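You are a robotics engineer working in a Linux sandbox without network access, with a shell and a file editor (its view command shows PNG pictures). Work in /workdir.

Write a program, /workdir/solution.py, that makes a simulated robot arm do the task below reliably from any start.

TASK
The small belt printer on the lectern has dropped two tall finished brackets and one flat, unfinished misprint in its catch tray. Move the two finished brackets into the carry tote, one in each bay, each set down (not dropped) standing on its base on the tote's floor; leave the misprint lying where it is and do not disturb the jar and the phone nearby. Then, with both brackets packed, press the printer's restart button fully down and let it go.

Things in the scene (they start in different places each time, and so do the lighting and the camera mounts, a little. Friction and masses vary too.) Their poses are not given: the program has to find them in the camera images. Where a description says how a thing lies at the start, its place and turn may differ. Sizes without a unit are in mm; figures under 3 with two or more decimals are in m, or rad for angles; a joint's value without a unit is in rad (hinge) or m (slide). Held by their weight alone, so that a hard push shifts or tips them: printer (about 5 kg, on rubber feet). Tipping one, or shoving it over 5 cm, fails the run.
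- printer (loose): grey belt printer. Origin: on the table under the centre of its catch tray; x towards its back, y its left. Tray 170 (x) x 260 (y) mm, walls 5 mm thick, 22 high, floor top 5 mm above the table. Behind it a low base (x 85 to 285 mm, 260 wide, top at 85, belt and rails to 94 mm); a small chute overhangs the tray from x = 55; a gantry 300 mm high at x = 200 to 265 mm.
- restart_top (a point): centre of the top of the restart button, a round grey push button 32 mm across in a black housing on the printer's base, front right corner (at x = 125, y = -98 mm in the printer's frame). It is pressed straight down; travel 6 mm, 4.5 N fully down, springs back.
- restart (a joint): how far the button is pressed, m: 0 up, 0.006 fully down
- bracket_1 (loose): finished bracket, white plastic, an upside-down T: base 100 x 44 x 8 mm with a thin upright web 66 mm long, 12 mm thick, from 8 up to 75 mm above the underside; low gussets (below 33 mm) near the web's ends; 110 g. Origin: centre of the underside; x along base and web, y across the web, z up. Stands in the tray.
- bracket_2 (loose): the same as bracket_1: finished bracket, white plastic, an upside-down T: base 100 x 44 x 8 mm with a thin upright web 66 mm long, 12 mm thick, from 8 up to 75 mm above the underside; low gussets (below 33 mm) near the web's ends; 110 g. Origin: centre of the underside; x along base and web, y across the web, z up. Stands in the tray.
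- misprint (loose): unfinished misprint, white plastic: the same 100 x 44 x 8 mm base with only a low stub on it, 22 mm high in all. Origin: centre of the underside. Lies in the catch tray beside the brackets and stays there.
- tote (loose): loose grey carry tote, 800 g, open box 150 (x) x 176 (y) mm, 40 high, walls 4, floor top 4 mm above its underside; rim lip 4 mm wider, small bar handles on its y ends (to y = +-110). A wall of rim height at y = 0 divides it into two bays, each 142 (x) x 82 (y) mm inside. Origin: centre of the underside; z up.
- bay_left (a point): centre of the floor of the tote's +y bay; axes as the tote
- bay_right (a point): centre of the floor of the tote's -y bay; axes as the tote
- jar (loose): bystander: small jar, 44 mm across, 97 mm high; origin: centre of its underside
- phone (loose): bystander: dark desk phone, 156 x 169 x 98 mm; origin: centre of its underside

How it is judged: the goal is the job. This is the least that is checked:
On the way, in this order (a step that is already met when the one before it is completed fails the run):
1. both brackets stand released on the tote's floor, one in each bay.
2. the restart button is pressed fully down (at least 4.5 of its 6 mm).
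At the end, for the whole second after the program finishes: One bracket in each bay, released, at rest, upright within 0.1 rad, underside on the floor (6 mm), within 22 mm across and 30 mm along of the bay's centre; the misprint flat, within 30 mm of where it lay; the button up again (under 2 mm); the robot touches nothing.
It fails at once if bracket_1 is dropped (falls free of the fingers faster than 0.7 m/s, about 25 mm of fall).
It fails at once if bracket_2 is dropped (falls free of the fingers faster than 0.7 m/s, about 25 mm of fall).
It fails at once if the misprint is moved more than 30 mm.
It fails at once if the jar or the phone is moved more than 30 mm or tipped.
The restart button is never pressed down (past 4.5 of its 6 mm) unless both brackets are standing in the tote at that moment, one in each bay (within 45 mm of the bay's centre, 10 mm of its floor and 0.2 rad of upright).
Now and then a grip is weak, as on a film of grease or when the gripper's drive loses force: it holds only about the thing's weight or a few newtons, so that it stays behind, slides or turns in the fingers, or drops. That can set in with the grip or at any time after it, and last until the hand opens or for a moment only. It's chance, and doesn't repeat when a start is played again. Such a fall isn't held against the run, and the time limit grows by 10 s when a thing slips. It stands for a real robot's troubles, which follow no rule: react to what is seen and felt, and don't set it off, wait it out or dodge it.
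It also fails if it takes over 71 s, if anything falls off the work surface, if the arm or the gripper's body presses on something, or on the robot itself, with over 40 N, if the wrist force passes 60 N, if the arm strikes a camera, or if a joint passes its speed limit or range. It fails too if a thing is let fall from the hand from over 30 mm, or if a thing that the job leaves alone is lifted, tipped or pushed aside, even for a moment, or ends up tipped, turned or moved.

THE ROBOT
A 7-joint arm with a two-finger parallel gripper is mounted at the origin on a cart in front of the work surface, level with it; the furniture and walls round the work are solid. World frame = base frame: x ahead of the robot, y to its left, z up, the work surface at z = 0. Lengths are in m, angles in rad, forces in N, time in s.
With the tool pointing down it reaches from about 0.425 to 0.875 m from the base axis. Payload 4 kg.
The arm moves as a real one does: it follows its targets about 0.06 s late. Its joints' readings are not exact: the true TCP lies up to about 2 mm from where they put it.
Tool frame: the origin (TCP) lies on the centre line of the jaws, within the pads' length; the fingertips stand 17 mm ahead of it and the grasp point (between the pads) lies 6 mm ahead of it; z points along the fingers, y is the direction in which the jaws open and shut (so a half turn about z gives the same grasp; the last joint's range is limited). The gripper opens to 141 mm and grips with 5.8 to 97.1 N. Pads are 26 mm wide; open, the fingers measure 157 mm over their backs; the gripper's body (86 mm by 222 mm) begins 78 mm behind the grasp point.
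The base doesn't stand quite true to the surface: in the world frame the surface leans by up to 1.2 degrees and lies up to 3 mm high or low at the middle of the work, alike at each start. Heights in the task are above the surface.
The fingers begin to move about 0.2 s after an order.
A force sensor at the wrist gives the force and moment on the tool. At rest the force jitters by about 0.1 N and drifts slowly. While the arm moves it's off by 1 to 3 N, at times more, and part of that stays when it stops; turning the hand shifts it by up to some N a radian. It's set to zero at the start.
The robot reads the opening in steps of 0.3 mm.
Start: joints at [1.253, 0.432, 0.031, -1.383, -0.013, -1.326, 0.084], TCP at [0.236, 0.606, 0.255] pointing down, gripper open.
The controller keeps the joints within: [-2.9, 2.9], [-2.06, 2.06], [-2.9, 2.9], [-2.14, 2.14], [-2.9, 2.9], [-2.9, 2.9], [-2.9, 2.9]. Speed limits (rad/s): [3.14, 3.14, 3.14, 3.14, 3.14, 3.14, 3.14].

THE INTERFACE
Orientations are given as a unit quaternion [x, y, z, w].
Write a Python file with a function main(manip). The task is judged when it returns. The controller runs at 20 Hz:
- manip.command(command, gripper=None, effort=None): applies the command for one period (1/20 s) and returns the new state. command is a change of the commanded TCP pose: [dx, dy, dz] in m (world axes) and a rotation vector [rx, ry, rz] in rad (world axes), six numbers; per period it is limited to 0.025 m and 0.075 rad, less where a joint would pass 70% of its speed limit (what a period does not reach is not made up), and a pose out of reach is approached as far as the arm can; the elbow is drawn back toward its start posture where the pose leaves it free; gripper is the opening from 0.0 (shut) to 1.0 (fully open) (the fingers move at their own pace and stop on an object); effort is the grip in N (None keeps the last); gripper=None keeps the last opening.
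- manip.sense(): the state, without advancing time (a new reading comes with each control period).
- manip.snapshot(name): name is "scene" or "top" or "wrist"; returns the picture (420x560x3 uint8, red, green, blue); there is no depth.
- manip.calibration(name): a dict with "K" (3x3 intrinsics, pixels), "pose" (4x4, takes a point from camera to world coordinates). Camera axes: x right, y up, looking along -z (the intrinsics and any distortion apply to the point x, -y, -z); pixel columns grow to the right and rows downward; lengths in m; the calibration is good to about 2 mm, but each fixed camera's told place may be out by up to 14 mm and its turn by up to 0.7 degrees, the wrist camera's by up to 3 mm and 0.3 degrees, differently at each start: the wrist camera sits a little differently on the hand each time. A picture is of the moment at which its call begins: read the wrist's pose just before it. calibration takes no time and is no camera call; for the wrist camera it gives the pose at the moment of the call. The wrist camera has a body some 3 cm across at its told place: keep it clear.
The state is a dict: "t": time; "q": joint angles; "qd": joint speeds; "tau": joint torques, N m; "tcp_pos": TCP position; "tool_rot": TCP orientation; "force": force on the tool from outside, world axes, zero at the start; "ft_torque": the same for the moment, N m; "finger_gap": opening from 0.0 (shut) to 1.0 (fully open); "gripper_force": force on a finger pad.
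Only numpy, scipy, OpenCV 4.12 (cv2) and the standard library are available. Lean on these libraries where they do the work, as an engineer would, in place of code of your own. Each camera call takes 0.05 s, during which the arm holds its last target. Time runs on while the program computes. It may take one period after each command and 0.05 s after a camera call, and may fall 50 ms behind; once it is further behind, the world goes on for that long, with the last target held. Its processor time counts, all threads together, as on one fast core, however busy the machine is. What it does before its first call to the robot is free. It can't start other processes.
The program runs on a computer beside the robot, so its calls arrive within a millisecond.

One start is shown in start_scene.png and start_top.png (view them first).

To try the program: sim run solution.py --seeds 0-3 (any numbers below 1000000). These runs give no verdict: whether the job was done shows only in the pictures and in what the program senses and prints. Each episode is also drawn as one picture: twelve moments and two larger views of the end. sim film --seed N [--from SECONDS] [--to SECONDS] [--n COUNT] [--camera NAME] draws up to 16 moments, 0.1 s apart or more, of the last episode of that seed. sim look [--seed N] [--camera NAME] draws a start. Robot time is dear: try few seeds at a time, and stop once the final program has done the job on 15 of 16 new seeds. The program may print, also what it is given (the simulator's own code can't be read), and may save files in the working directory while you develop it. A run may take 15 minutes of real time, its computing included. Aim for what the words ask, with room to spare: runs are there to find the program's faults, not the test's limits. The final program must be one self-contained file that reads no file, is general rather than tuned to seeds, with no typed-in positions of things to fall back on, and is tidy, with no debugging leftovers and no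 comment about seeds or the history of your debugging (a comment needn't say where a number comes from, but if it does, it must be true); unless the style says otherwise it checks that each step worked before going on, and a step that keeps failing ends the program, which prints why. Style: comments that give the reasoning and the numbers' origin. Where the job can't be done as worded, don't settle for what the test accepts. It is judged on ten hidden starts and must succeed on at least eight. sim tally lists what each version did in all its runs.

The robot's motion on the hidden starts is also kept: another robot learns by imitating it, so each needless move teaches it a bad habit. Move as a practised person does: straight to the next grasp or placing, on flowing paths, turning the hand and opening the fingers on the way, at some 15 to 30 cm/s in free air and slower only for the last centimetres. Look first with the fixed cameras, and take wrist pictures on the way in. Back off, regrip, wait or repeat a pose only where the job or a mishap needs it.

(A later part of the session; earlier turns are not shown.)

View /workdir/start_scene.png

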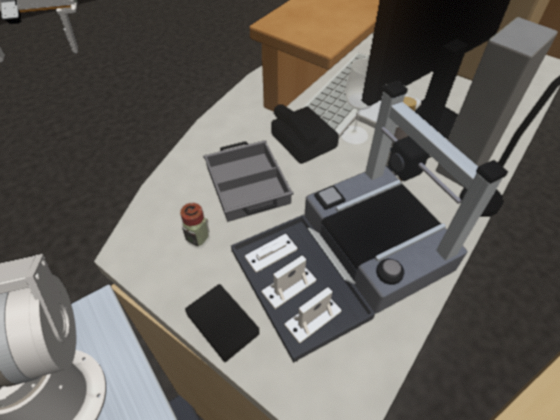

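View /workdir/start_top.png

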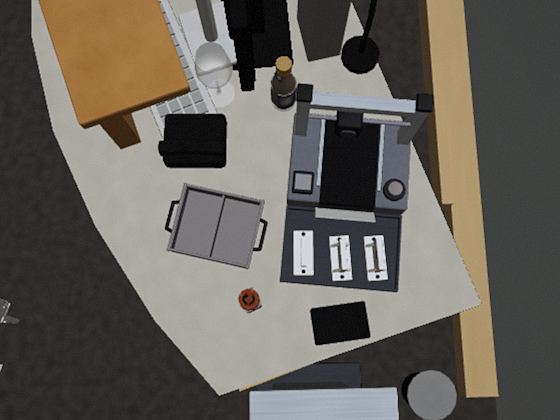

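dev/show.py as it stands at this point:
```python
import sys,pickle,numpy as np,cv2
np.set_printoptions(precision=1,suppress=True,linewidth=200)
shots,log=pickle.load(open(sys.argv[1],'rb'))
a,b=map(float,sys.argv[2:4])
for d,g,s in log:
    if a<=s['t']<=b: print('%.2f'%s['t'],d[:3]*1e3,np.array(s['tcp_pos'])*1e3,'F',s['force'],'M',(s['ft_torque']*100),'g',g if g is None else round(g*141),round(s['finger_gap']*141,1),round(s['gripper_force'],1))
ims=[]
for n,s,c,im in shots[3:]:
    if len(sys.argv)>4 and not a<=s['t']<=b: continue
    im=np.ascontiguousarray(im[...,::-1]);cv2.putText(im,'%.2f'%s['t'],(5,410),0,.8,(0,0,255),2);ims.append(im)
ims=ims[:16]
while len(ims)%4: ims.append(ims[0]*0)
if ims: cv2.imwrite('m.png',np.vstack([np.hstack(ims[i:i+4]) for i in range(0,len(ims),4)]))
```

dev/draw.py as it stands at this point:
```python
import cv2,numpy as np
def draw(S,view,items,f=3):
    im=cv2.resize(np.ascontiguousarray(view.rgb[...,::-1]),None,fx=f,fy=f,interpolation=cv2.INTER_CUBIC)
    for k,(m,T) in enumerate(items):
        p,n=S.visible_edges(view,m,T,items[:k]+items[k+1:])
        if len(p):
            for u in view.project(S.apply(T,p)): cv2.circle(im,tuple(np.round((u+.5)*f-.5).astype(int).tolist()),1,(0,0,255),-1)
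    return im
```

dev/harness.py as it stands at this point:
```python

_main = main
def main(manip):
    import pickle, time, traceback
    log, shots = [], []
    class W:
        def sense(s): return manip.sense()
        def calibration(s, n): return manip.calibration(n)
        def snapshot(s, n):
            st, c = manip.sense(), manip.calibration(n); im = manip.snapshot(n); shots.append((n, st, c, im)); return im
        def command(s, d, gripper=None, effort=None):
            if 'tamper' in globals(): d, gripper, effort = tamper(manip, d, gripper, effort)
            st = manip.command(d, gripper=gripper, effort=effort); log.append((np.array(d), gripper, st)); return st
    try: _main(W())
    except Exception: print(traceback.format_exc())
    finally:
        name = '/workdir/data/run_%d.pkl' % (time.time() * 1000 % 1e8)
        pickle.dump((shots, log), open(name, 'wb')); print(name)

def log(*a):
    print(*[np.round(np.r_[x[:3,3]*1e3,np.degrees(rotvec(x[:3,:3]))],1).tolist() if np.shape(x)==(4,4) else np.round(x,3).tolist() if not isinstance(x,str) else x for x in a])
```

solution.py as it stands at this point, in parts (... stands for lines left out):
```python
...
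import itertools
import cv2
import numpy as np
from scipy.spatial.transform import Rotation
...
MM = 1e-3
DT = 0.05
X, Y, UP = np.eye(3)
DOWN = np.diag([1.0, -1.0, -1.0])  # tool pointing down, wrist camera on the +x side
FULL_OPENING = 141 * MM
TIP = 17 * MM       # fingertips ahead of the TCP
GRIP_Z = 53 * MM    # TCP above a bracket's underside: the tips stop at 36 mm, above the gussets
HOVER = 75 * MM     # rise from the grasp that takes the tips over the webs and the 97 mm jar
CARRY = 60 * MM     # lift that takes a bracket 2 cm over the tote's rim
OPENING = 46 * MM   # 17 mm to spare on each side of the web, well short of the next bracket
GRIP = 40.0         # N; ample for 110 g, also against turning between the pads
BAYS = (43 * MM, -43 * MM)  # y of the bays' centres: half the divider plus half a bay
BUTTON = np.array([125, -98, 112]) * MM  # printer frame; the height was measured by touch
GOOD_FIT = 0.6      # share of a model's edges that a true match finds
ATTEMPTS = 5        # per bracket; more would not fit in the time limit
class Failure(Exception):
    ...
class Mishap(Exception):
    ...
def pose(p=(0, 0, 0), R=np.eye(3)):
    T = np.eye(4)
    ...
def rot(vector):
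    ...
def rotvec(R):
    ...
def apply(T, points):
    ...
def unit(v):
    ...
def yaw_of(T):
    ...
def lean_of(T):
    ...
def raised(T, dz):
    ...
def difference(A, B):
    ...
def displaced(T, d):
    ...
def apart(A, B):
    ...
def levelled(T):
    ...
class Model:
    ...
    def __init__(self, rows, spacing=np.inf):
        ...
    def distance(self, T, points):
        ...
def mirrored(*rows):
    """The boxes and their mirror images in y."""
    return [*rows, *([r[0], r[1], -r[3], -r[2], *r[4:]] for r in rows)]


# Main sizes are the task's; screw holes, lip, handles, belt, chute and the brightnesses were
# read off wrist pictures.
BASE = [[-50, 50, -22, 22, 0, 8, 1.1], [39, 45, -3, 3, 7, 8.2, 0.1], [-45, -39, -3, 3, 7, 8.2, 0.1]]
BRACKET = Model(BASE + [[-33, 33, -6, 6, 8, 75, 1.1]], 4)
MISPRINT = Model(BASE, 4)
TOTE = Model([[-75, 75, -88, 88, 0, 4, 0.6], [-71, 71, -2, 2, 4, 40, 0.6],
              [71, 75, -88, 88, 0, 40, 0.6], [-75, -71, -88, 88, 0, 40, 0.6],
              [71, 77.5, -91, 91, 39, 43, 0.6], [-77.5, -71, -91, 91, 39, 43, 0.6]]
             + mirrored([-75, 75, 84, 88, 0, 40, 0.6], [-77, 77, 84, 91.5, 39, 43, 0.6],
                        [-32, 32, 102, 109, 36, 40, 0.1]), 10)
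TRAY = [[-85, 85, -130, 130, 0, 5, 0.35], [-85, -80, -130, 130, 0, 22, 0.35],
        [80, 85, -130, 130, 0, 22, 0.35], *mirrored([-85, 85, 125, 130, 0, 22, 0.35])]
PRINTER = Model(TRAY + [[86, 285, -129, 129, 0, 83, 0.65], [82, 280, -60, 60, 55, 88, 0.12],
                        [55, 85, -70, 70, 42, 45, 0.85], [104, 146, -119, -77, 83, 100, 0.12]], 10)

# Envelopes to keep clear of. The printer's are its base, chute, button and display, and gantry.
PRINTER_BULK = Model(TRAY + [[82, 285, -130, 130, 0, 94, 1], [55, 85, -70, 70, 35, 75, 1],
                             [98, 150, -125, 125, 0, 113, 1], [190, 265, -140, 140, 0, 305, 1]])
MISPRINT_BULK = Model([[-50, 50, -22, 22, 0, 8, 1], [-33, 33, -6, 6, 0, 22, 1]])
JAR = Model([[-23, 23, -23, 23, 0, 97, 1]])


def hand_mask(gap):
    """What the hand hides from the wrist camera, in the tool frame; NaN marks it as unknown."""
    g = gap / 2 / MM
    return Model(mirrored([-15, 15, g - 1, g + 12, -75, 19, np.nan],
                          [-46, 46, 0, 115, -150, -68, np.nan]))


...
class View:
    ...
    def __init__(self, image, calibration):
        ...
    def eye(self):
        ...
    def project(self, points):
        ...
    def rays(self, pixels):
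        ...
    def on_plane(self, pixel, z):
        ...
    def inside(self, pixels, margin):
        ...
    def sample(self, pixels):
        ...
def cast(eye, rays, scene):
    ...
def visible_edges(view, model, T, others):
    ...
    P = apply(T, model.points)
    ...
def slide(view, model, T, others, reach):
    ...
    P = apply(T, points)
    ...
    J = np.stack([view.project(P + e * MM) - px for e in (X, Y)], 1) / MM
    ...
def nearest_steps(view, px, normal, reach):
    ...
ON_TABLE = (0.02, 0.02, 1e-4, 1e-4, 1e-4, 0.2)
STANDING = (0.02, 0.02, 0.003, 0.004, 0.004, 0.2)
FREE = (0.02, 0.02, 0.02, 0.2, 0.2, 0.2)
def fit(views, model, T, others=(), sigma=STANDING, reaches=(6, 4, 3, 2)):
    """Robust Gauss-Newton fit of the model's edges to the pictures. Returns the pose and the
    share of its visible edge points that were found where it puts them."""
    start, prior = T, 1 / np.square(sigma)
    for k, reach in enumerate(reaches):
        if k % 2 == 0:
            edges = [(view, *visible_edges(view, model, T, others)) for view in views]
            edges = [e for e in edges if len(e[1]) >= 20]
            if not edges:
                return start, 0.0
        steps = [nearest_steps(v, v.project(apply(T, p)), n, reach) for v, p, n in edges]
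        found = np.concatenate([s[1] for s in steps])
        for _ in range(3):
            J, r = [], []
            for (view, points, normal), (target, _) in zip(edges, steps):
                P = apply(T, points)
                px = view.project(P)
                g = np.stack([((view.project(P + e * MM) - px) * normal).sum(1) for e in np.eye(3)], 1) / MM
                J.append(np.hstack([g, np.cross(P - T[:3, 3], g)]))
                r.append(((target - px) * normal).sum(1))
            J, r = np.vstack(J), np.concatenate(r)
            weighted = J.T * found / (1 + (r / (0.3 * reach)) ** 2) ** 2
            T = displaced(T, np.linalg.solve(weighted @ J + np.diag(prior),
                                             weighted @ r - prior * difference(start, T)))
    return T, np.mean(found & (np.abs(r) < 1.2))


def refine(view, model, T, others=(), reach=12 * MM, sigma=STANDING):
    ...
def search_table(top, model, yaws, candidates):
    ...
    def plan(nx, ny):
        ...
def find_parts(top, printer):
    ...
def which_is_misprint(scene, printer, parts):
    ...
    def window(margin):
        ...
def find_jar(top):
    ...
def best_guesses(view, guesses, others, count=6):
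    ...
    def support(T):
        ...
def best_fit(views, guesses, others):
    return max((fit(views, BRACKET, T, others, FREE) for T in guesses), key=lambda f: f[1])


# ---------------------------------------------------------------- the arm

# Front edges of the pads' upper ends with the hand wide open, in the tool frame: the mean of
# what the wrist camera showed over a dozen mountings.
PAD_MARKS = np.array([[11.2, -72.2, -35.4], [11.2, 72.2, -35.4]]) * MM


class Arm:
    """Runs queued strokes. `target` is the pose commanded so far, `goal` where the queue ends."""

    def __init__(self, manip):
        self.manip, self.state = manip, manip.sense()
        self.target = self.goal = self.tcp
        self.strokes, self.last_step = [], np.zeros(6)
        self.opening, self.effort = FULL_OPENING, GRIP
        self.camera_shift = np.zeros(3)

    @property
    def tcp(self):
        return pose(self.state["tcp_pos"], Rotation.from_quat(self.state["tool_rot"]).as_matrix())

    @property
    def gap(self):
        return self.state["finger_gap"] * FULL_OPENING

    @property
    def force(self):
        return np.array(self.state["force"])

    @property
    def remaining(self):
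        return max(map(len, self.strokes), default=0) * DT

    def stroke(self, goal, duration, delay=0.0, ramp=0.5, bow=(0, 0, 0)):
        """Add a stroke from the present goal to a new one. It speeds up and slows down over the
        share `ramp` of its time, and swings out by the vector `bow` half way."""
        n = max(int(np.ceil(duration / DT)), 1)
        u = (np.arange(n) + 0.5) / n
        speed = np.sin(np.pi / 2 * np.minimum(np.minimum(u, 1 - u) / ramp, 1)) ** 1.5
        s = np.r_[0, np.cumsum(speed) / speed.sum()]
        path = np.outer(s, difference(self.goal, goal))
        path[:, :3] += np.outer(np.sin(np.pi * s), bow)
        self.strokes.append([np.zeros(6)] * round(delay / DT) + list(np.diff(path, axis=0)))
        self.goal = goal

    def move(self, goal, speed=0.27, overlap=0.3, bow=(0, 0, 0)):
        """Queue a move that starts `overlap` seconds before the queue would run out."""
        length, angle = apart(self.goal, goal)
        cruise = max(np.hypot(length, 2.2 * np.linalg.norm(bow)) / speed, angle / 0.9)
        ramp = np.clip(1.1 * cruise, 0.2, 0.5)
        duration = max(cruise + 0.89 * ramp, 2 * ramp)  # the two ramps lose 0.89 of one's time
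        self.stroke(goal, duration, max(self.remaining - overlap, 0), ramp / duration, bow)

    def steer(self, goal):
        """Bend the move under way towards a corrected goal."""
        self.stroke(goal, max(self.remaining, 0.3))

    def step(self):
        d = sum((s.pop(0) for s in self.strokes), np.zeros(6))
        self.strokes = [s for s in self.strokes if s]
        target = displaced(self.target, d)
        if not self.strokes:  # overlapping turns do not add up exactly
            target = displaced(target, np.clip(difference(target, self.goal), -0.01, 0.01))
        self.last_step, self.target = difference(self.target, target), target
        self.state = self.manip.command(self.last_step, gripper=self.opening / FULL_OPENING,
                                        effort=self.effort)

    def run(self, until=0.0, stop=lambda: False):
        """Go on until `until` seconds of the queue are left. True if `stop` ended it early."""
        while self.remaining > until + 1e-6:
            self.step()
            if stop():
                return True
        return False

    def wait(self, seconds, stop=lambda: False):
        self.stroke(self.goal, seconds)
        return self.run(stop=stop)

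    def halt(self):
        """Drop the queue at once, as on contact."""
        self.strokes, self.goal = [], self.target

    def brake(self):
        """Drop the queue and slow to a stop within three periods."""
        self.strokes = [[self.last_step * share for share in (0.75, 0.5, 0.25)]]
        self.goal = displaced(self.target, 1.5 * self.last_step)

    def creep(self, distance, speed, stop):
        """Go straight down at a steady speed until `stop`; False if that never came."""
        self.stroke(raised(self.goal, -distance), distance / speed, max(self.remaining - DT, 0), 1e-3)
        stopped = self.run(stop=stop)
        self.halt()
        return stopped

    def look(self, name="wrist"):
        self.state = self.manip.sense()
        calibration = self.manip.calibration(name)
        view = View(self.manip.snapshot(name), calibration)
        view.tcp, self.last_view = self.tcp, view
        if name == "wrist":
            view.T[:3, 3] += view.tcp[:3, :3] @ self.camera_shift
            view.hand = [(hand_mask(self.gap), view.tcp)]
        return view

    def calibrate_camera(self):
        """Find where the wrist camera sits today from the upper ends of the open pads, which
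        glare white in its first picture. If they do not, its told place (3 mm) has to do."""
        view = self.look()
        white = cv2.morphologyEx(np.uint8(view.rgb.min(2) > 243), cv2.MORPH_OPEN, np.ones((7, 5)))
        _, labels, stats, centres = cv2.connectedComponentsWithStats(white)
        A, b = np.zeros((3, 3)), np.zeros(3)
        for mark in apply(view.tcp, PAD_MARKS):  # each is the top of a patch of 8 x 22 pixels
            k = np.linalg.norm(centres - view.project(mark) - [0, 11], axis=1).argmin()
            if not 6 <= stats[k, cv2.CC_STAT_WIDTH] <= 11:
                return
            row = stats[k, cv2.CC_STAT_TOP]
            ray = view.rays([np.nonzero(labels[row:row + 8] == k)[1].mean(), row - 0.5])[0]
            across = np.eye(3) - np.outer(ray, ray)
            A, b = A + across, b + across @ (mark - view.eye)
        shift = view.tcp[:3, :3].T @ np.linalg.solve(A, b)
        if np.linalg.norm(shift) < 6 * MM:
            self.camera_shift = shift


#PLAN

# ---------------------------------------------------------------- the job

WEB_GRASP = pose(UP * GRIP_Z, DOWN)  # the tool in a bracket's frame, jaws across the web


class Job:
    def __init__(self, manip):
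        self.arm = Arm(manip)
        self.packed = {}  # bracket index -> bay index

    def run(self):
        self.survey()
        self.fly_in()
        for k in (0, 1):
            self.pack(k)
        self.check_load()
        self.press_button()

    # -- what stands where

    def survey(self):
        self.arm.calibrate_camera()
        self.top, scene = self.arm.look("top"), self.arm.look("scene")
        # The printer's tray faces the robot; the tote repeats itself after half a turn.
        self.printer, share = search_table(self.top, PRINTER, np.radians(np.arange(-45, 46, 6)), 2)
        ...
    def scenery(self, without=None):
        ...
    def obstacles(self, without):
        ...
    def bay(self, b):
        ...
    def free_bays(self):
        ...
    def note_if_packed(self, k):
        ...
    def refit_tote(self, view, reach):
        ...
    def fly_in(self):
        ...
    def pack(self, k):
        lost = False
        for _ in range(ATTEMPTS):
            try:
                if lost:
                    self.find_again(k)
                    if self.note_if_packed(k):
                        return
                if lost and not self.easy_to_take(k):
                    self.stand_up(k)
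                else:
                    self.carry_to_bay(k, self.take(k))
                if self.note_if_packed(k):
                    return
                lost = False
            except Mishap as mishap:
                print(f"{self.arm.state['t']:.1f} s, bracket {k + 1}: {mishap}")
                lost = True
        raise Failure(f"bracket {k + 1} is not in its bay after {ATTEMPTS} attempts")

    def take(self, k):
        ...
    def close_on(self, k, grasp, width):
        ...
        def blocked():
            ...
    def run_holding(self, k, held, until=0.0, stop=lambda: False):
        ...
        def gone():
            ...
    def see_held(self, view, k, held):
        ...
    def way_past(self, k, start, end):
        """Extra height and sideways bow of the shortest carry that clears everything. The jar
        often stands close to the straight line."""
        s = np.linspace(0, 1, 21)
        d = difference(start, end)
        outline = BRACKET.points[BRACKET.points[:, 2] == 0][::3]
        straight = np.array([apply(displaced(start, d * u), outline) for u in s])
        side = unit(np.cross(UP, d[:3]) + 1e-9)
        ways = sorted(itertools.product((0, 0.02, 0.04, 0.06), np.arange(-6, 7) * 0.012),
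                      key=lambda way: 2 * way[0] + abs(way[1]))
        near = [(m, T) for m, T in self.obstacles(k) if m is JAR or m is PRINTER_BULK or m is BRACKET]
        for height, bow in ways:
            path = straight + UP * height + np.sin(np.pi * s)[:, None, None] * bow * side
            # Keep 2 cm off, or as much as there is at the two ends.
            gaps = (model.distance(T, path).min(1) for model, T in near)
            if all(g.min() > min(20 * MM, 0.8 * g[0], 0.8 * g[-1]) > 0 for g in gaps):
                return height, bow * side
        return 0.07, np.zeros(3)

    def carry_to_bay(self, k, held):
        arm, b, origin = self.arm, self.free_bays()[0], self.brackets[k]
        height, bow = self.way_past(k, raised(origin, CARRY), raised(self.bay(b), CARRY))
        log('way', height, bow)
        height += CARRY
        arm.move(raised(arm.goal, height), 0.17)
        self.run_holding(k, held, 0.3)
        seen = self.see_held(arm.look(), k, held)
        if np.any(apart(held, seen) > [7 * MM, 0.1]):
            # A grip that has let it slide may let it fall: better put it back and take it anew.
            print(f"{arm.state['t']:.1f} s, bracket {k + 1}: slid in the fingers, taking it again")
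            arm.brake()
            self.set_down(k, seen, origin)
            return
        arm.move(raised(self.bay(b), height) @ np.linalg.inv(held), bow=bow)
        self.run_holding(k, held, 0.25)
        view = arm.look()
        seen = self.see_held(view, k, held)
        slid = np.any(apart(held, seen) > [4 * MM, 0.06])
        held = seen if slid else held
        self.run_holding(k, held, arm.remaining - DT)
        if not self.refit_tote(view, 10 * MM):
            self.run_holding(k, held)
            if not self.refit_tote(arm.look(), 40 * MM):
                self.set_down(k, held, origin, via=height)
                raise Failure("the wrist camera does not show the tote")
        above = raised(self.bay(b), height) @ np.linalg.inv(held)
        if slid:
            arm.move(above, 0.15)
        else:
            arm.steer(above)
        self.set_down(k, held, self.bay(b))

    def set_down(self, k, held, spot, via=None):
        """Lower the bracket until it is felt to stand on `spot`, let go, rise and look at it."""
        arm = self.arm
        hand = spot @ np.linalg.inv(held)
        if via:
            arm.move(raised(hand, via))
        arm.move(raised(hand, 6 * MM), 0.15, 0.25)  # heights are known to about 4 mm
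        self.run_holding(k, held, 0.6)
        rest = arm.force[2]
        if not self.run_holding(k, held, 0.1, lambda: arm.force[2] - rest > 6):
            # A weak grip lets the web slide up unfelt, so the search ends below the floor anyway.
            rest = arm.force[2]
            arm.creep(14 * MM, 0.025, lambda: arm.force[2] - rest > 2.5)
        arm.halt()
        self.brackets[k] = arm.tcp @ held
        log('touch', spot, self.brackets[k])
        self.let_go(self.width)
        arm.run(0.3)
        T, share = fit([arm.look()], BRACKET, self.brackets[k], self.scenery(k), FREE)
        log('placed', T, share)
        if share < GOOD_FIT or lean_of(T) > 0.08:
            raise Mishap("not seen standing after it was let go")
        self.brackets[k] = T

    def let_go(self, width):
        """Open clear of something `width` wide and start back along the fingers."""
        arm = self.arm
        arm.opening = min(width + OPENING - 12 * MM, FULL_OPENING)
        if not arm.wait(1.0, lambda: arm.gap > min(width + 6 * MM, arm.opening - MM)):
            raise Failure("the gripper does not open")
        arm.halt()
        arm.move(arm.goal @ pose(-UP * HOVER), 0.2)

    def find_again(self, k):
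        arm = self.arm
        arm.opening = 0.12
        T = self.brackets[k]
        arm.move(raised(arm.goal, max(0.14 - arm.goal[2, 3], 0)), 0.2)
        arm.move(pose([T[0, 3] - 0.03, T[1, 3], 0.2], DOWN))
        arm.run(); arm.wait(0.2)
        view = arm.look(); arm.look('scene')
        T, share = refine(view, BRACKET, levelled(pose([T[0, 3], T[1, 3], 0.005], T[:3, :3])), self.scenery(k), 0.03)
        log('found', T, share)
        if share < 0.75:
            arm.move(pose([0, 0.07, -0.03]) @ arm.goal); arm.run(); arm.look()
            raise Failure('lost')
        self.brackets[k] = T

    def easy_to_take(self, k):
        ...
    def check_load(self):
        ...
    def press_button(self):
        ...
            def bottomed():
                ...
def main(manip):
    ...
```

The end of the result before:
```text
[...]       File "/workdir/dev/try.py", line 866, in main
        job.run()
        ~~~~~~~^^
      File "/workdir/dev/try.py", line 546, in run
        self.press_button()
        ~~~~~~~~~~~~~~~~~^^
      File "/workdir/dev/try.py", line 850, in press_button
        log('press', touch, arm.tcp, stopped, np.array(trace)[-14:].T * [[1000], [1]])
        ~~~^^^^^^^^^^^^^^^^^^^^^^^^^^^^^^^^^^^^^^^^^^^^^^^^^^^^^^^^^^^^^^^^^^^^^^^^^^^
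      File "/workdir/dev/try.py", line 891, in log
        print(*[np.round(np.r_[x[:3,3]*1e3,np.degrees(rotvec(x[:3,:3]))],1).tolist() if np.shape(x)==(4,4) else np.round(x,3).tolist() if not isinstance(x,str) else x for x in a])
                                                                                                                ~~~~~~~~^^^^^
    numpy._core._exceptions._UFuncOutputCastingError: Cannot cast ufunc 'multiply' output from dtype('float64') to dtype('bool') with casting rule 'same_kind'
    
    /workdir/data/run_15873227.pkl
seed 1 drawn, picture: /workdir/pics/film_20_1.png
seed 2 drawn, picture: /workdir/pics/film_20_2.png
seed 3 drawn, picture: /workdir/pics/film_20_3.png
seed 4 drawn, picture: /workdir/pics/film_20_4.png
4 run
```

```bash
cd /workdir; sed -i 's/np.round(x,3).tolist()/np.round(np.array(x,float),3).tolist()/' dev/harness.py; python3 dev/show.py data/run_15873227.pkl 11.7 13.0 x; cat > dev/t5.py <<'E'
import sys,pickle; sys.path[:0]=['dev','.']
import solution as S; from solution import *; from draw import draw
def mk(sh,shift=np.zeros(3)):
    n,s,c,im=sh;v=View(im,c);v.tcp=T=pose(s['tcp_pos'],Rotation.from_quat(s['tool_rot']).as_matrix())
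    if n=='wrist': v.T[:3,3]+=T[:3,:3]@shift;v.hand=[(hand_mask(s['finger_gap']*.141),T)]
    return v
def load(f):
    shots,log=pickle.load(open(f,'rb'))
    a=Arm.__new__(Arm);a.camera_shift=np.zeros(3);a.look=lambda:mk(shots[0]);a.calibrate_camera()
    return [mk(s,a.camera_shift) for s in shots],shots
if __name__=='__main__':
    ims=[]
    for f in('15860639','15861588','15873227'):
        V,sh=load(f'data/run_{f}.pkl')
        for i in (5,6,7):
            v=V[i];bg=[(Model([[-2000,2000,-2000,2000,-50,-40,.35 if i==5 else .6]]),pose())]
            T=v.tcp@np.linalg.inv(WEB_GRASP) if i<7 else V[6].tcp@np.linalg.inv(WEB_GRASP)
            if i==7: T[2,3]=.004;T=slide(v,BRACKET,T,bg,.02)
            T,s=fit([v],BRACKET,T,bg,FREE)
            ims.append(draw(S,v,[(BRACKET,T)]+bg,5)[600:1400,1280:1740])
    cv2.imwrite('m2.png',np.vstack([np.hstack(ims[:4]),np.hstack(ims[5:])]))
E
python3 dev/t5.py
```

View /workdir/m2.png

```text
11.71 [0. 0. 0.] [ 491.1 -124.1   57.5] F [ 0.4  1.  -0.1] M [ 2.3 -1.6  0.2] g 0 30.5 0.0
11.76 [0. 0. 0.] [ 491.  -123.9   57.4] F [0.  0.9 0.1] M [ 1.  -3.5 -1.2] g 0 23.5 0.0
11.81 [0. 0. 0.] [ 490.9 -123.8   57.2] F [0.2 0.9 0.4] M [ 1.3 -1.1 -1.1] g 0 16.6 0.0
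11.86 [0. 0. 0.] [ 491.  -123.6   57.2] F [0.1 1.3 2.3] M [ 7.3  0.1 -2. ] g 0 11.9 39.9
11.91 [0. 0. 0.] [ 491.1 -123.6   57.2] F [-0.4  0.8  4.5] M [ 7.1  2.9 -1.3] g 0 11.9 39.9
11.96 [0. 0. 0.] [ 491.1 -123.6   57.2] F [-0.4  0.8  4.1] M [ 8.2  1.9 -1.3] g 0 11.9 39.9
12.01 [0. 0. 0.] [ 491.1 -123.6   57.2] F [-0.1  0.7  3. ] M [ 6.5  1.5 -1.9] g 0 11.9 39.9
12.06 [0.  0.  0.2] [ 491.1 -123.5   57.2] F [-0.2  0.8  1.5] M [ 6.2 -0.4  0.7] g 0 11.9 16.9
12.11 [0.  0.  1.1] [ 491.1 -123.5   57.3] F [-0.2  0.7 -0.7] M [ 0.8 -0.4 -0.7] g 0 11.9 3.3
12.16 [0.  0.  2.2] [ 491.4 -123.6   58.2] F [ 0.6  0.9 -0.6] M [ 6.6 -9.8 -1.1] g 0 11.9 2.2
12.21 [0.  0.  3.4] [ 490.6 -123.4   60.1] F [ 0.   1.  -0.8] M [  7.6 -10.5  -1.6] g 0 11.9 2.1
12.26 [0.  0.  4.6] [ 489.  -123.1   62.9] F [-0.1  2.2 -1.3] M [ 8.6 -0.1 -0.3] g 0 11.9 2.1
12.31 [0.  0.  5.6] [ 488.3 -123.1   67.4] F [-1.1  0.8 -1.2] M [ 8.1  1.5 -0.8] g 0 11.9 2.1
12.36 [0.  0.  6.3] [ 488.7 -123.2   73.2] F [ 0.2  0.3 -0.4] M [-3.3  0.7 -0.9] g 0 11.9 2.1
12.41 [0.  0.  6.7] [ 489.8 -123.1   79.9] F [-0.   0.  -0.7] M [-2.1 -2.6 -1.1] g 0 11.9 2.1
12.46 [0.  0.  6.7] [ 490.6 -122.8   87. ] F [ 0.2  0.7 -0.3] M [-0.2 -3.6 -0.7] g 0 11.9 2.1
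12.51 [0.  0.  6.3] [ 491.1 -122.8   94.1] F [ 0.1 -0.   0.1] M [-0.4 -2.2 -0.6] g 0 11.9 2.1
12.61 [-0.1 -0.1  4.4] [ 492.5 -122.9  102.6] F [ 1.9  0.9 -0.9] M [ -1.1 -18.6   0.3] g 0 3.3 0.0
12.66 [-0.1 -0.   3.9] [ 491.1 -122.4  105.3] F [-0.1  1.3 -0.9] M [ 2.8  1.6 -0.6] g 120 1.1 0.0
12.71 [-0.1 -0.   4.8] [ 490.  -122.4  109.3] F [-0.3  1.2 -0.8] M [ 2.9  1.7 -0.8] g 120 0.6 0.0
12.76 [-0.1 -0.   6.1] [ 489.8 -122.8  114. ] F [-0.6  1.4 -0.7] M [ 1.9 -0.3 -0.6] g 120 0.6 0.0
12.81 [-0.6 -0.   7.3] [ 490.2 -123.4  120.1] F [ 0.4  0.7 -0.6] M [-0.1 -0.7 -1.2] g 120 0.6 0.0
12.86 [-1.2 -0.   8.6] [ 490.2 -124.   127.5] F [ 0.8  1.3 -0.9] M [ 0.5 -9.3 -1.8] g 120 3.6 0.0
12.91 [-1.9 -0.   8.7] [ 489.  -124.4  136. ] F [ 0.4  0.2 -0.1] M [-0.  -4.6 -1.2] g 120 9.1 0.0
12.96 [-2.5 -0.   7.8] [ 487.4 -124.8  144.8] F [0.2 0.5 0.2] M [-0.5 -4.3 -1.3] g 120 15.8 0.0
```

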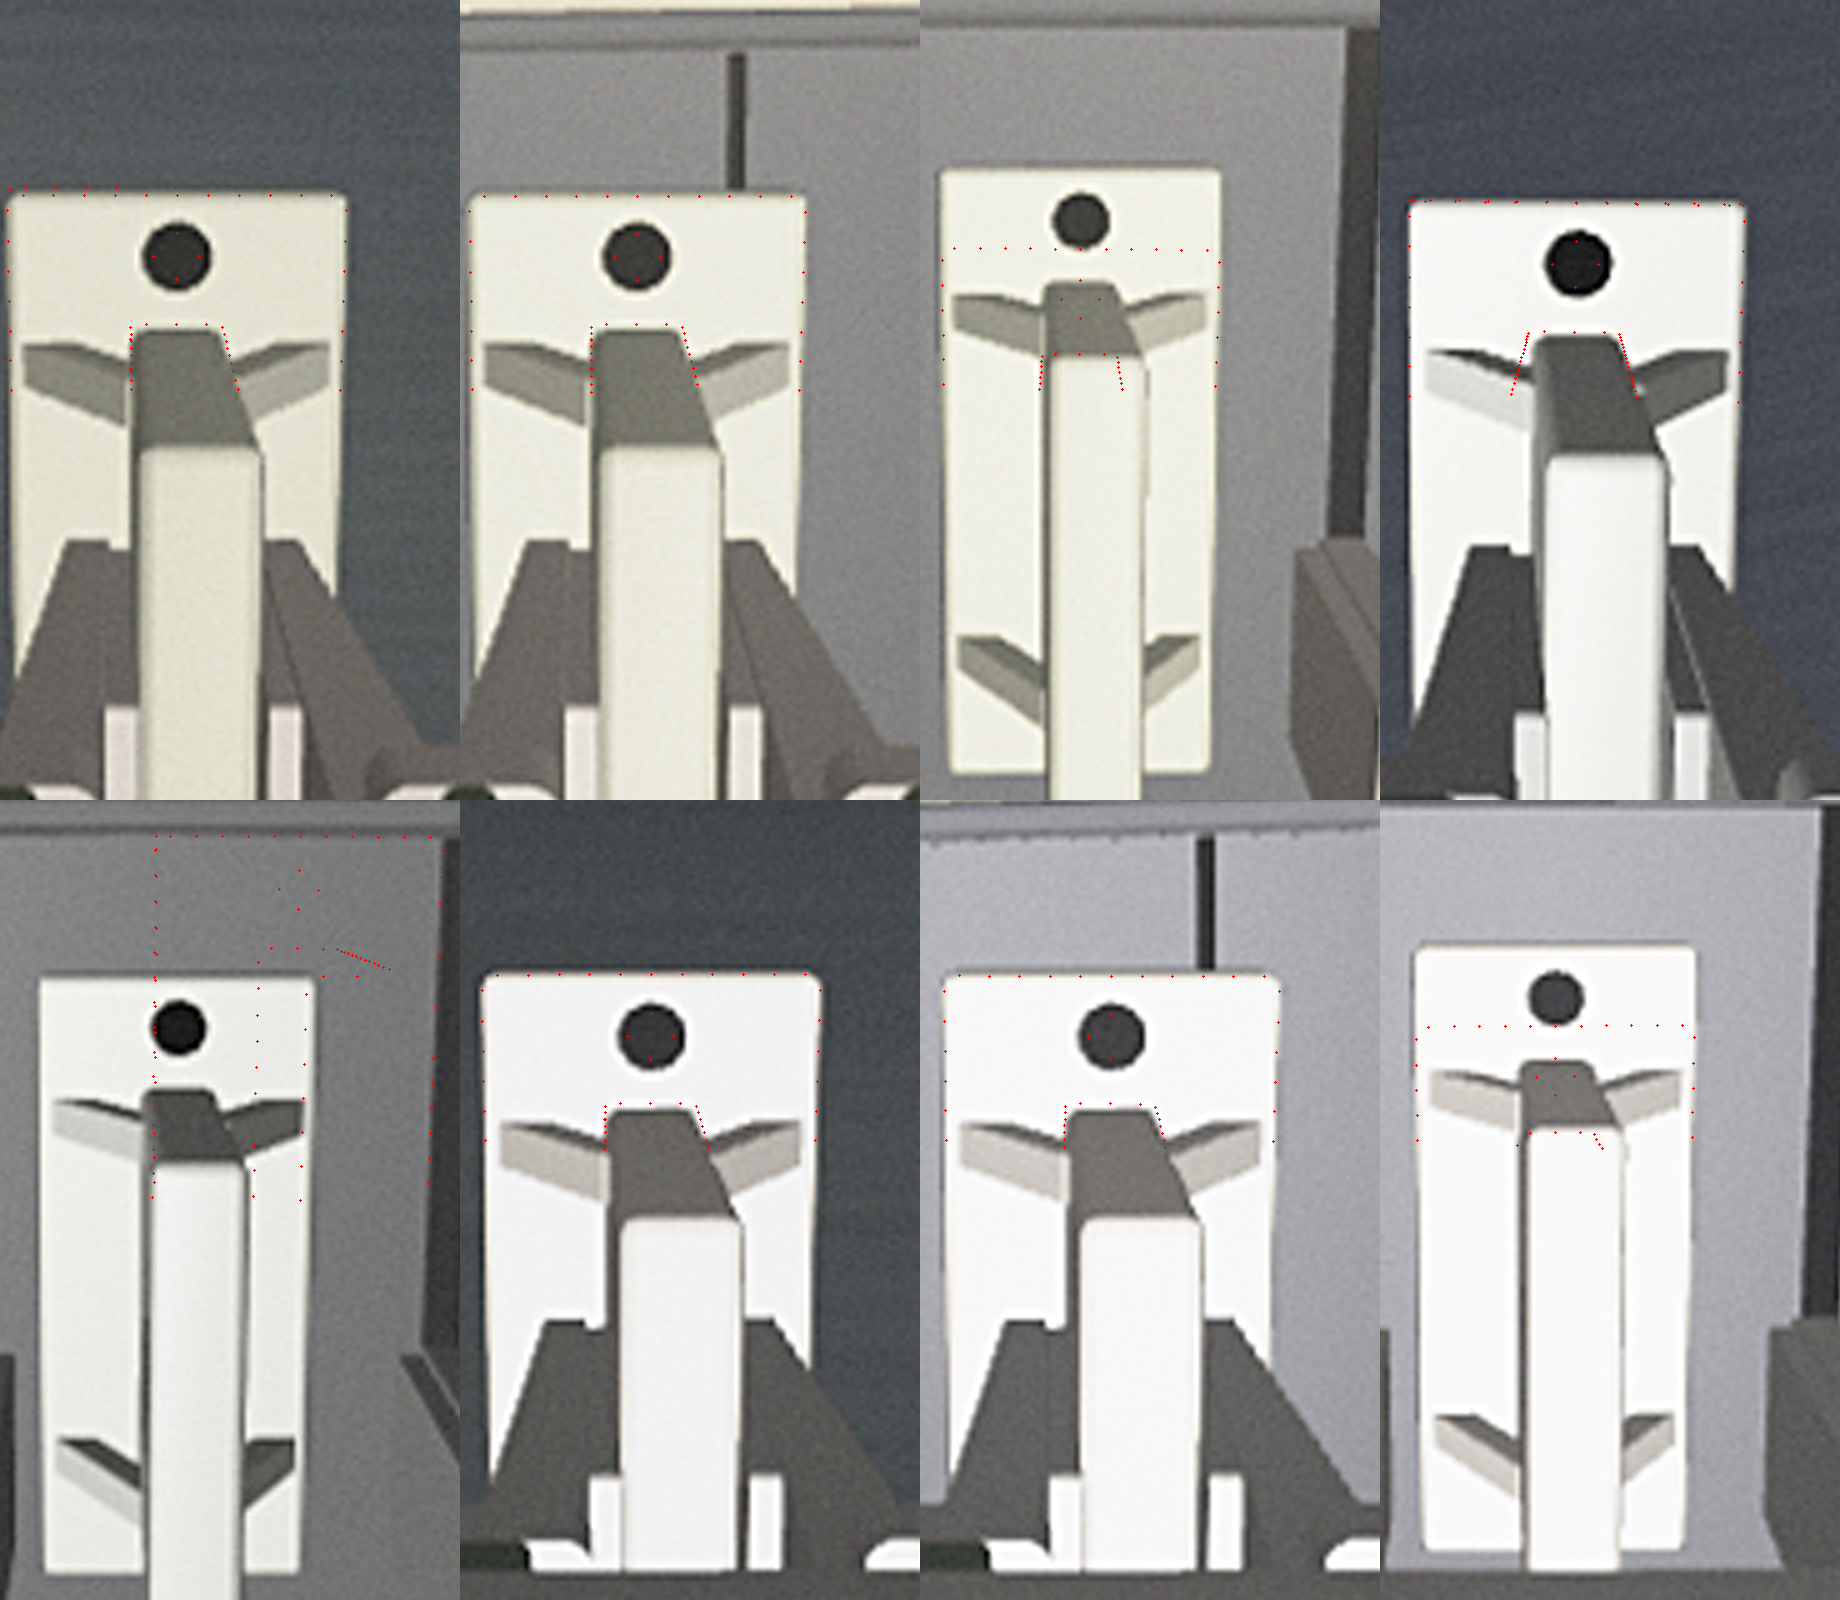

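```bash
cd /workdir; python3 - <<'E'
s=open('solution.py').read()
def R(a,b):
    global s
    assert s.count(a)==1,(a,s.count(a)); s=s.replace(a,b)
R("""    return Model(mirrored([-15, 15, g - 1, g + 12, -75, 19, np.nan],
                          [-46, 46, 0, 115, -150, -68, np.nan]))""","""    return Model(mirrored([-14, 14, g, g + 10, -75, 18, np.nan], [-14, 14, g, g + 16, -75, -20, np.nan],
                          [-45, 21, 0, 115, -150, -70, np.nan]))""")
R("[39, 45, -3, 3, 7, 8.2, 0.1], [-45, -39, -3, 3, 7, 8.2, 0.1]]","\n        [38.1, 45.9, -3.9, 3.9, 7, 8.2, 0.1], [-45.9, -38.1, -3.9, 3.9, 7, 8.2, 0.1]]")
s=s.replace("1.1], \n","1.1],\n")
R("""            edges = [(view, *visible_edges(view, model, T, others)) for view in views]
            edges = [e for e in edges if len(e[1]) >= 20]
""","""            seen = [(view, *visible_edges(view, model, T, others)) for view in views]
            edges = [e for e in seen if len(e[1]) >= 20] or edges
""")
R("start, prior = T, 1 / np.square(sigma)","start, edges = T, []\n    prior = 3 / np.square(sigma)  # points on one edge share their errors, so count them less")
R("""        self.stroke(self.goal, seconds)
        return self.run(stop=stop)
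""","""        self.stroke(self.goal, seconds)
        stopped = self.run(stop=stop)
        self.halt()
        return stopped
""")
R("""            raise Failure("the gripper does not open")
        arm.halt()
""","""            raise Failure("the gripper does not open")
""")
R("""        self.run_holding(k, held, 0.3)
        seen = self.see_held(arm.look(), k, held)
        if np.any(apart(held, seen) > [7 * MM, 0.1]):
            # A grip that has let it slide may let it fall: better put it back and take it anew.
            print(f"{arm.state['t']:.1f} s, bracket {k + 1}: slid in the fingers, taking it again")
            arm.brake()
            self.set_down(k, seen, origin)
            return
        arm.move(raised(self.bay(b), height) @ np.linalg.inv(held), bow=bow)
        self.run_holding(k, held, 0.25)
""","""        if self.run_holding(k, held, 0.3, self.grip_weak):
            return self.put_down_nearby(k, held, origin, "the grip has gone weak")
        seen = self.see_held(arm.look(), k, held)
        if np.any(apart(held, seen) > [7 * MM, 0.1]):
            return self.put_down_nearby(k, seen, origin, "slid in the fingers")
        arm.move(raised(self.bay(b), height) @ np.linalg.inv(held), bow=bow)
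        if self.run_holding(k, held, 0.25, self.grip_weak):
            return self.put_down_nearby(k, held, origin, "the grip has gone weak")
""")
R("""    def set_down(self, k, held, spot, via=None):""","""    def grip_weak(self):
        return self.arm.state["gripper_force"] < GRIP / 3

    def clear_spots(self, k, centre, reach, margin):
        \"\"\"Places near `centre`, on the tray's floor or on the table between tray and tote, where
        bracket k can stand `margin` clear of everything. Nearest first.\"\"\"
        steps = np.arange(-reach, reach + MM, 0.01)
        spots = sorted((pose([dx, dy, 5 * MM - centre[2, 3]]) @ levelled(centre)
                        for dx in steps[np.abs(steps) < 0.025] for dy in steps),
                       key=lambda T: apart(T, centre)[0])
        for spot in spots:
            outline = apply(spot, OUTLINE + UP * (margin + 2 * MM))  # tested above the floors
            if (all(model.distance(T, outline).min() > margin for model, T in self.obstacles(k))
                    and TOTE_BULK.distance(self.tote, outline).min() > margin):
                on_tray = np.all(np.abs(apply(np.linalg.inv(self.printer), spot[:3, 3])[:2]) < [0.085, 0.13])
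                yield raised(spot, 0 if on_tray else -5 * MM)

    def put_down_nearby(self, k, held, origin, why):
        \"\"\"A failing grip may let the bracket fall at any moment: stand it on the nearest clear
        place, where it can be taken anew.\"\"\"
        arm = self.arm
        self.report(k, why)
        arm.brake()
        here = arm.goal @ held
        spots = [origin, *map(self.bay, self.free_bays())]
        spots += itertools.islice(self.clear_spots(k, here, 0.04, 8 * MM), 1)
        spot = min(spots, key=lambda T: np.linalg.norm((T - here)[:2, 3]))
        log('nearby', here, spot)
        above = raised(spot, here[2, 3] - spot[2, 3])
        if np.any(apart(here, above) > [8 * MM, 0.1]):
            arm.move(above @ np.linalg.inv(held), 0.2)
        self.set_down(k, held, spot)

    def set_down(self, k, held, spot, via=None):""")
R("""                print(f"{self.arm.state['t']:.1f} s, bracket {k + 1}: {mishap}")
""","""                self.report(k, mishap)
""")
R("""    # -- what stands where
""","""    def report(self, k, what):
        print(f"{self.arm.state['t']:.1f} s, bracket {k + 1}: {what}")

    # -- what stands where
""")
R("""        outline = BRACKET.points[BRACKET.points[:, 2] == 0][::3]
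        straight = np.array([apply(displaced(start, d * u), outline) for u in s])""","""        straight = np.array([apply(displaced(start, d * u), OUTLINE) for u in s])""")
R("MISPRINT = Model(BASE, 4)\n","MISPRINT = Model(BASE, 4)\nOUTLINE = BRACKET.points[BRACKET.points[:, 2] == 0][::2]  # round a bracket's underside\n")
R("JAR = Model(","TOTE_BULK = Model([[-79, 79, -92, 92, 0, 43, 1]])\nJAR = Model(")
R("T, share = fit([arm.look()], BRACKET, self.brackets[k], self.scenery(k), FREE)\n        log('placed', T, share)\n        if share < GOOD_FIT or lean_of(T) > 0.08:","T, share = refine(arm.look(), BRACKET, levelled(self.brackets[k]), self.scenery(k), 5 * MM)\n        log('placed', T, share)\n        if share < GOOD_FIT:")
R("""        T, share = refine(view, BRACKET, levelled(pose([T[0, 3]""","""        T, share = refine(view, BRACKET, levelled(pose([T[0, 3]""")
R("if share < 0.75:\n            arm.move(pose([0, 0.07, -0.03]) @ arm.goal); arm.run(); arm.look()","if 1:\n            arm.move(pose([0, -0.08, -0.02]) @ arm.goal); arm.run(); arm.look(); log('state',self.printer,self.tote); import pickle; pickle.dump((k,self.printer,self.tote,self.misprint,self.jar,self.brackets,self.packed,self.top_error),open('/workdir/data/state.pkl','wb'))")
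open('solution.py','w').write(s)
E
cat > dev/tamper.py <<'E'

_t={'n':0,'y0':None,'left':0,'done':0,'was':False}
def tamper(m,d,g,e):
    s=m.sense(); hold=s['gripper_force']>20
    if hold and not _t['was'] and g==0: _t['n']+=1; _t['y0']=s['tcp_pos'][1]
    _t['was']=hold
    if hold and _t['n']==DROP_N and not _t['done'] and s['tcp_pos'][1]-_t['y0']>DROP_Y: _t['done']=1;_t['left']=4;print('TEST DROP',s['t'])
    if _t['left']: _t['left']-=1; g=0.016/0.141
    return d,g,e
E
cat > dev/drop.sh <<'E'
# seed, which grip, distance carried before the test drop
(cat solution.py dev/harness.py dev/tamper.py; echo "DROP_N=$2; DROP_Y=$3") > dev/try_drop.py
sim run dev/try_drop.py --seeds $1 > dev/out.txt; cat dev/out.txt | grep -v '^1 run'
f=$(grep -o '/workdir/data/run_.*pkl' dev/out.txt); cp $f data/drop_$1.pkl; [ -f data/state.pkl ] && mv data/state.pkl data/state_$1.pkl
E
bash dev/drop.sh 5 1 0.02; bash dev/drop.sh 7 1 0.12;  bash dev/drop.sh 8 1 0.2
```

```text
seed 5: ran (8.86 s, 0.26 s of it while the program computed)
  peaks (forces smoothed over 0.04 s; joint_speed as a share of its limit): {'wrist_N': 5.89, 'joint_speed': 0.23}
  printed:
    printer [489.9, -30.7, -0.1, -0.0, -0.0, 0.8] 0.767
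    tote [477.6, 288.5, 1.0, 0.1, -0.0, -8.4] 0.899
    bracket [466.7, 57.0, 5.0, 0.0, 0.0, 9.8] [467.2, 56.9, 5.1, 0.1, 0.0, 10.8] 0.852
    way 0.0 [0.036, -0.002, -0.0]
    held [0.7, 0.0, 53.7, 179.3, 0.2, -2.0] 0.904
    TEST DROP 5.3083
    5.6 s, bracket 1: the grip has gone weak
    nearby [509.7, 166.7, 65.1, 0.0, -0.0, 2.9] [509.7, 146.7, -0.0, 0.0, 0.0, 2.9]
    5.9 s, bracket 1: slipped out of the fingers
    found [501.1, 159.8, 5.0, -0.0, 0.0, -0.3] 0.227
    state [489.9, -30.7, -0.0, -0.0, -0.0, 0.8] [477.6, 288.5, 1.0, 0.1, -0.0, -8.4]
    Stopped: lost.
    /workdir/data/run_15989299.pkl
seed 5 drawn, picture: /workdir/pics/film_21_5.png
seed 7: ran (9.26 s, 0.21 s of it while the program computed)
  peaks (forces smoothed over 0.04 s; joint_speed as a share of its limit): {'wrist_N': 6.0, 'joint_speed': 0.19}
  printed:
    printer [505.4, -15.5, 1.8, 0.0, -0.0, -5.7] 0.828
    tote [479.4, 323.2, 1.3, 0.1, -0.0, -0.4] 0.803
    bracket [489.0, 68.4, 5.0, 0.0, 0.0, 0.8] [490.1, 68.9, 5.7, 0.1, -0.0, 1.9] 0.918
    way 0.0 [-0.0, -0.0, 0.0]
    held [1.2, -0.0, 52.9, 179.5, -0.0, -1.8] 0.95
    TEST DROP 5.6583
    5.9 s, bracket 1: the grip has gone weak
    nearby [482.1, 298.2, 65.4, -0.0, -0.0, 0.2] [479.1, 280.2, 5.2, 0.0, 0.0, -0.4]
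    6.2 s, bracket 1: slipped out of the fingers
    found [499.7, 299.9, 5.0, -0.0, 0.0, -0.4] 0.245
    state [505.4, -15.5, 0.0, -0.0, -0.0, -5.2] [479.4, 323.2, 1.3, 0.1, -0.0, -0.4]
    Stopped: lost.
    /workdir/data/run_16003471.pkl
seed 7 drawn, picture: /workdir/pics/film_22_7.png
seed 8: ran (11.23 s, 0.33 s of it while the program computed)
  peaks (forces smoothed over 0.04 s; joint_speed as a share of its limit): {'wrist_N': 20.05, 'joint_speed': 0.29}
  printed:
    printer [477.0, -56.7, 0.8, -0.0, -0.0, -0.9] 0.807
    tote [484.3, 312.0, -0.9, 0.0, -0.0, 30.1] 0.737
    bracket [451.9, 23.6, 5.0, 0.0, 0.0, -6.6] [453.8, 24.7, 4.2, 0.1, -0.0, -6.3] 0.908
    way 0.0 [-0.0, 0.0, 0.0]
    held [0.1, -0.1, 54.4, 179.6, 0.5, -1.9] 0.91
    TEST DROP 6.1833
    6.4 s, bracket 1: the grip has gone weak
    nearby [462.2, 330.5, 63.2, -0.0, 0.0, 28.0] [462.7, 349.2, 3.1, 0.0, 0.0, 30.1]
    touch [462.7, 349.2, 3.1, 0.0, 0.0, 30.1] [460.1, 348.2, 58.7, -0.2, 0.3, 29.9]
    placed [459.1, 343.8, 58.7, 0.0, -0.0, 30.6] 0.27
    7.7 s, bracket 1: not seen standing after it was let go
    found [450.7, 322.4, 4.9, 0.0, 0.0, 30.0] 0.37
    state [477.0, -56.7, 0.0, 0.0, 0.0, -0.6] [484.3, 312.0, -0.9, 0.0, -0.0, 30.1]
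    Stopped: lost.
    /workdir/data/run_16022225.pkl
seed 8 drawn, picture: /workdir/pics/film_23_8.png
```

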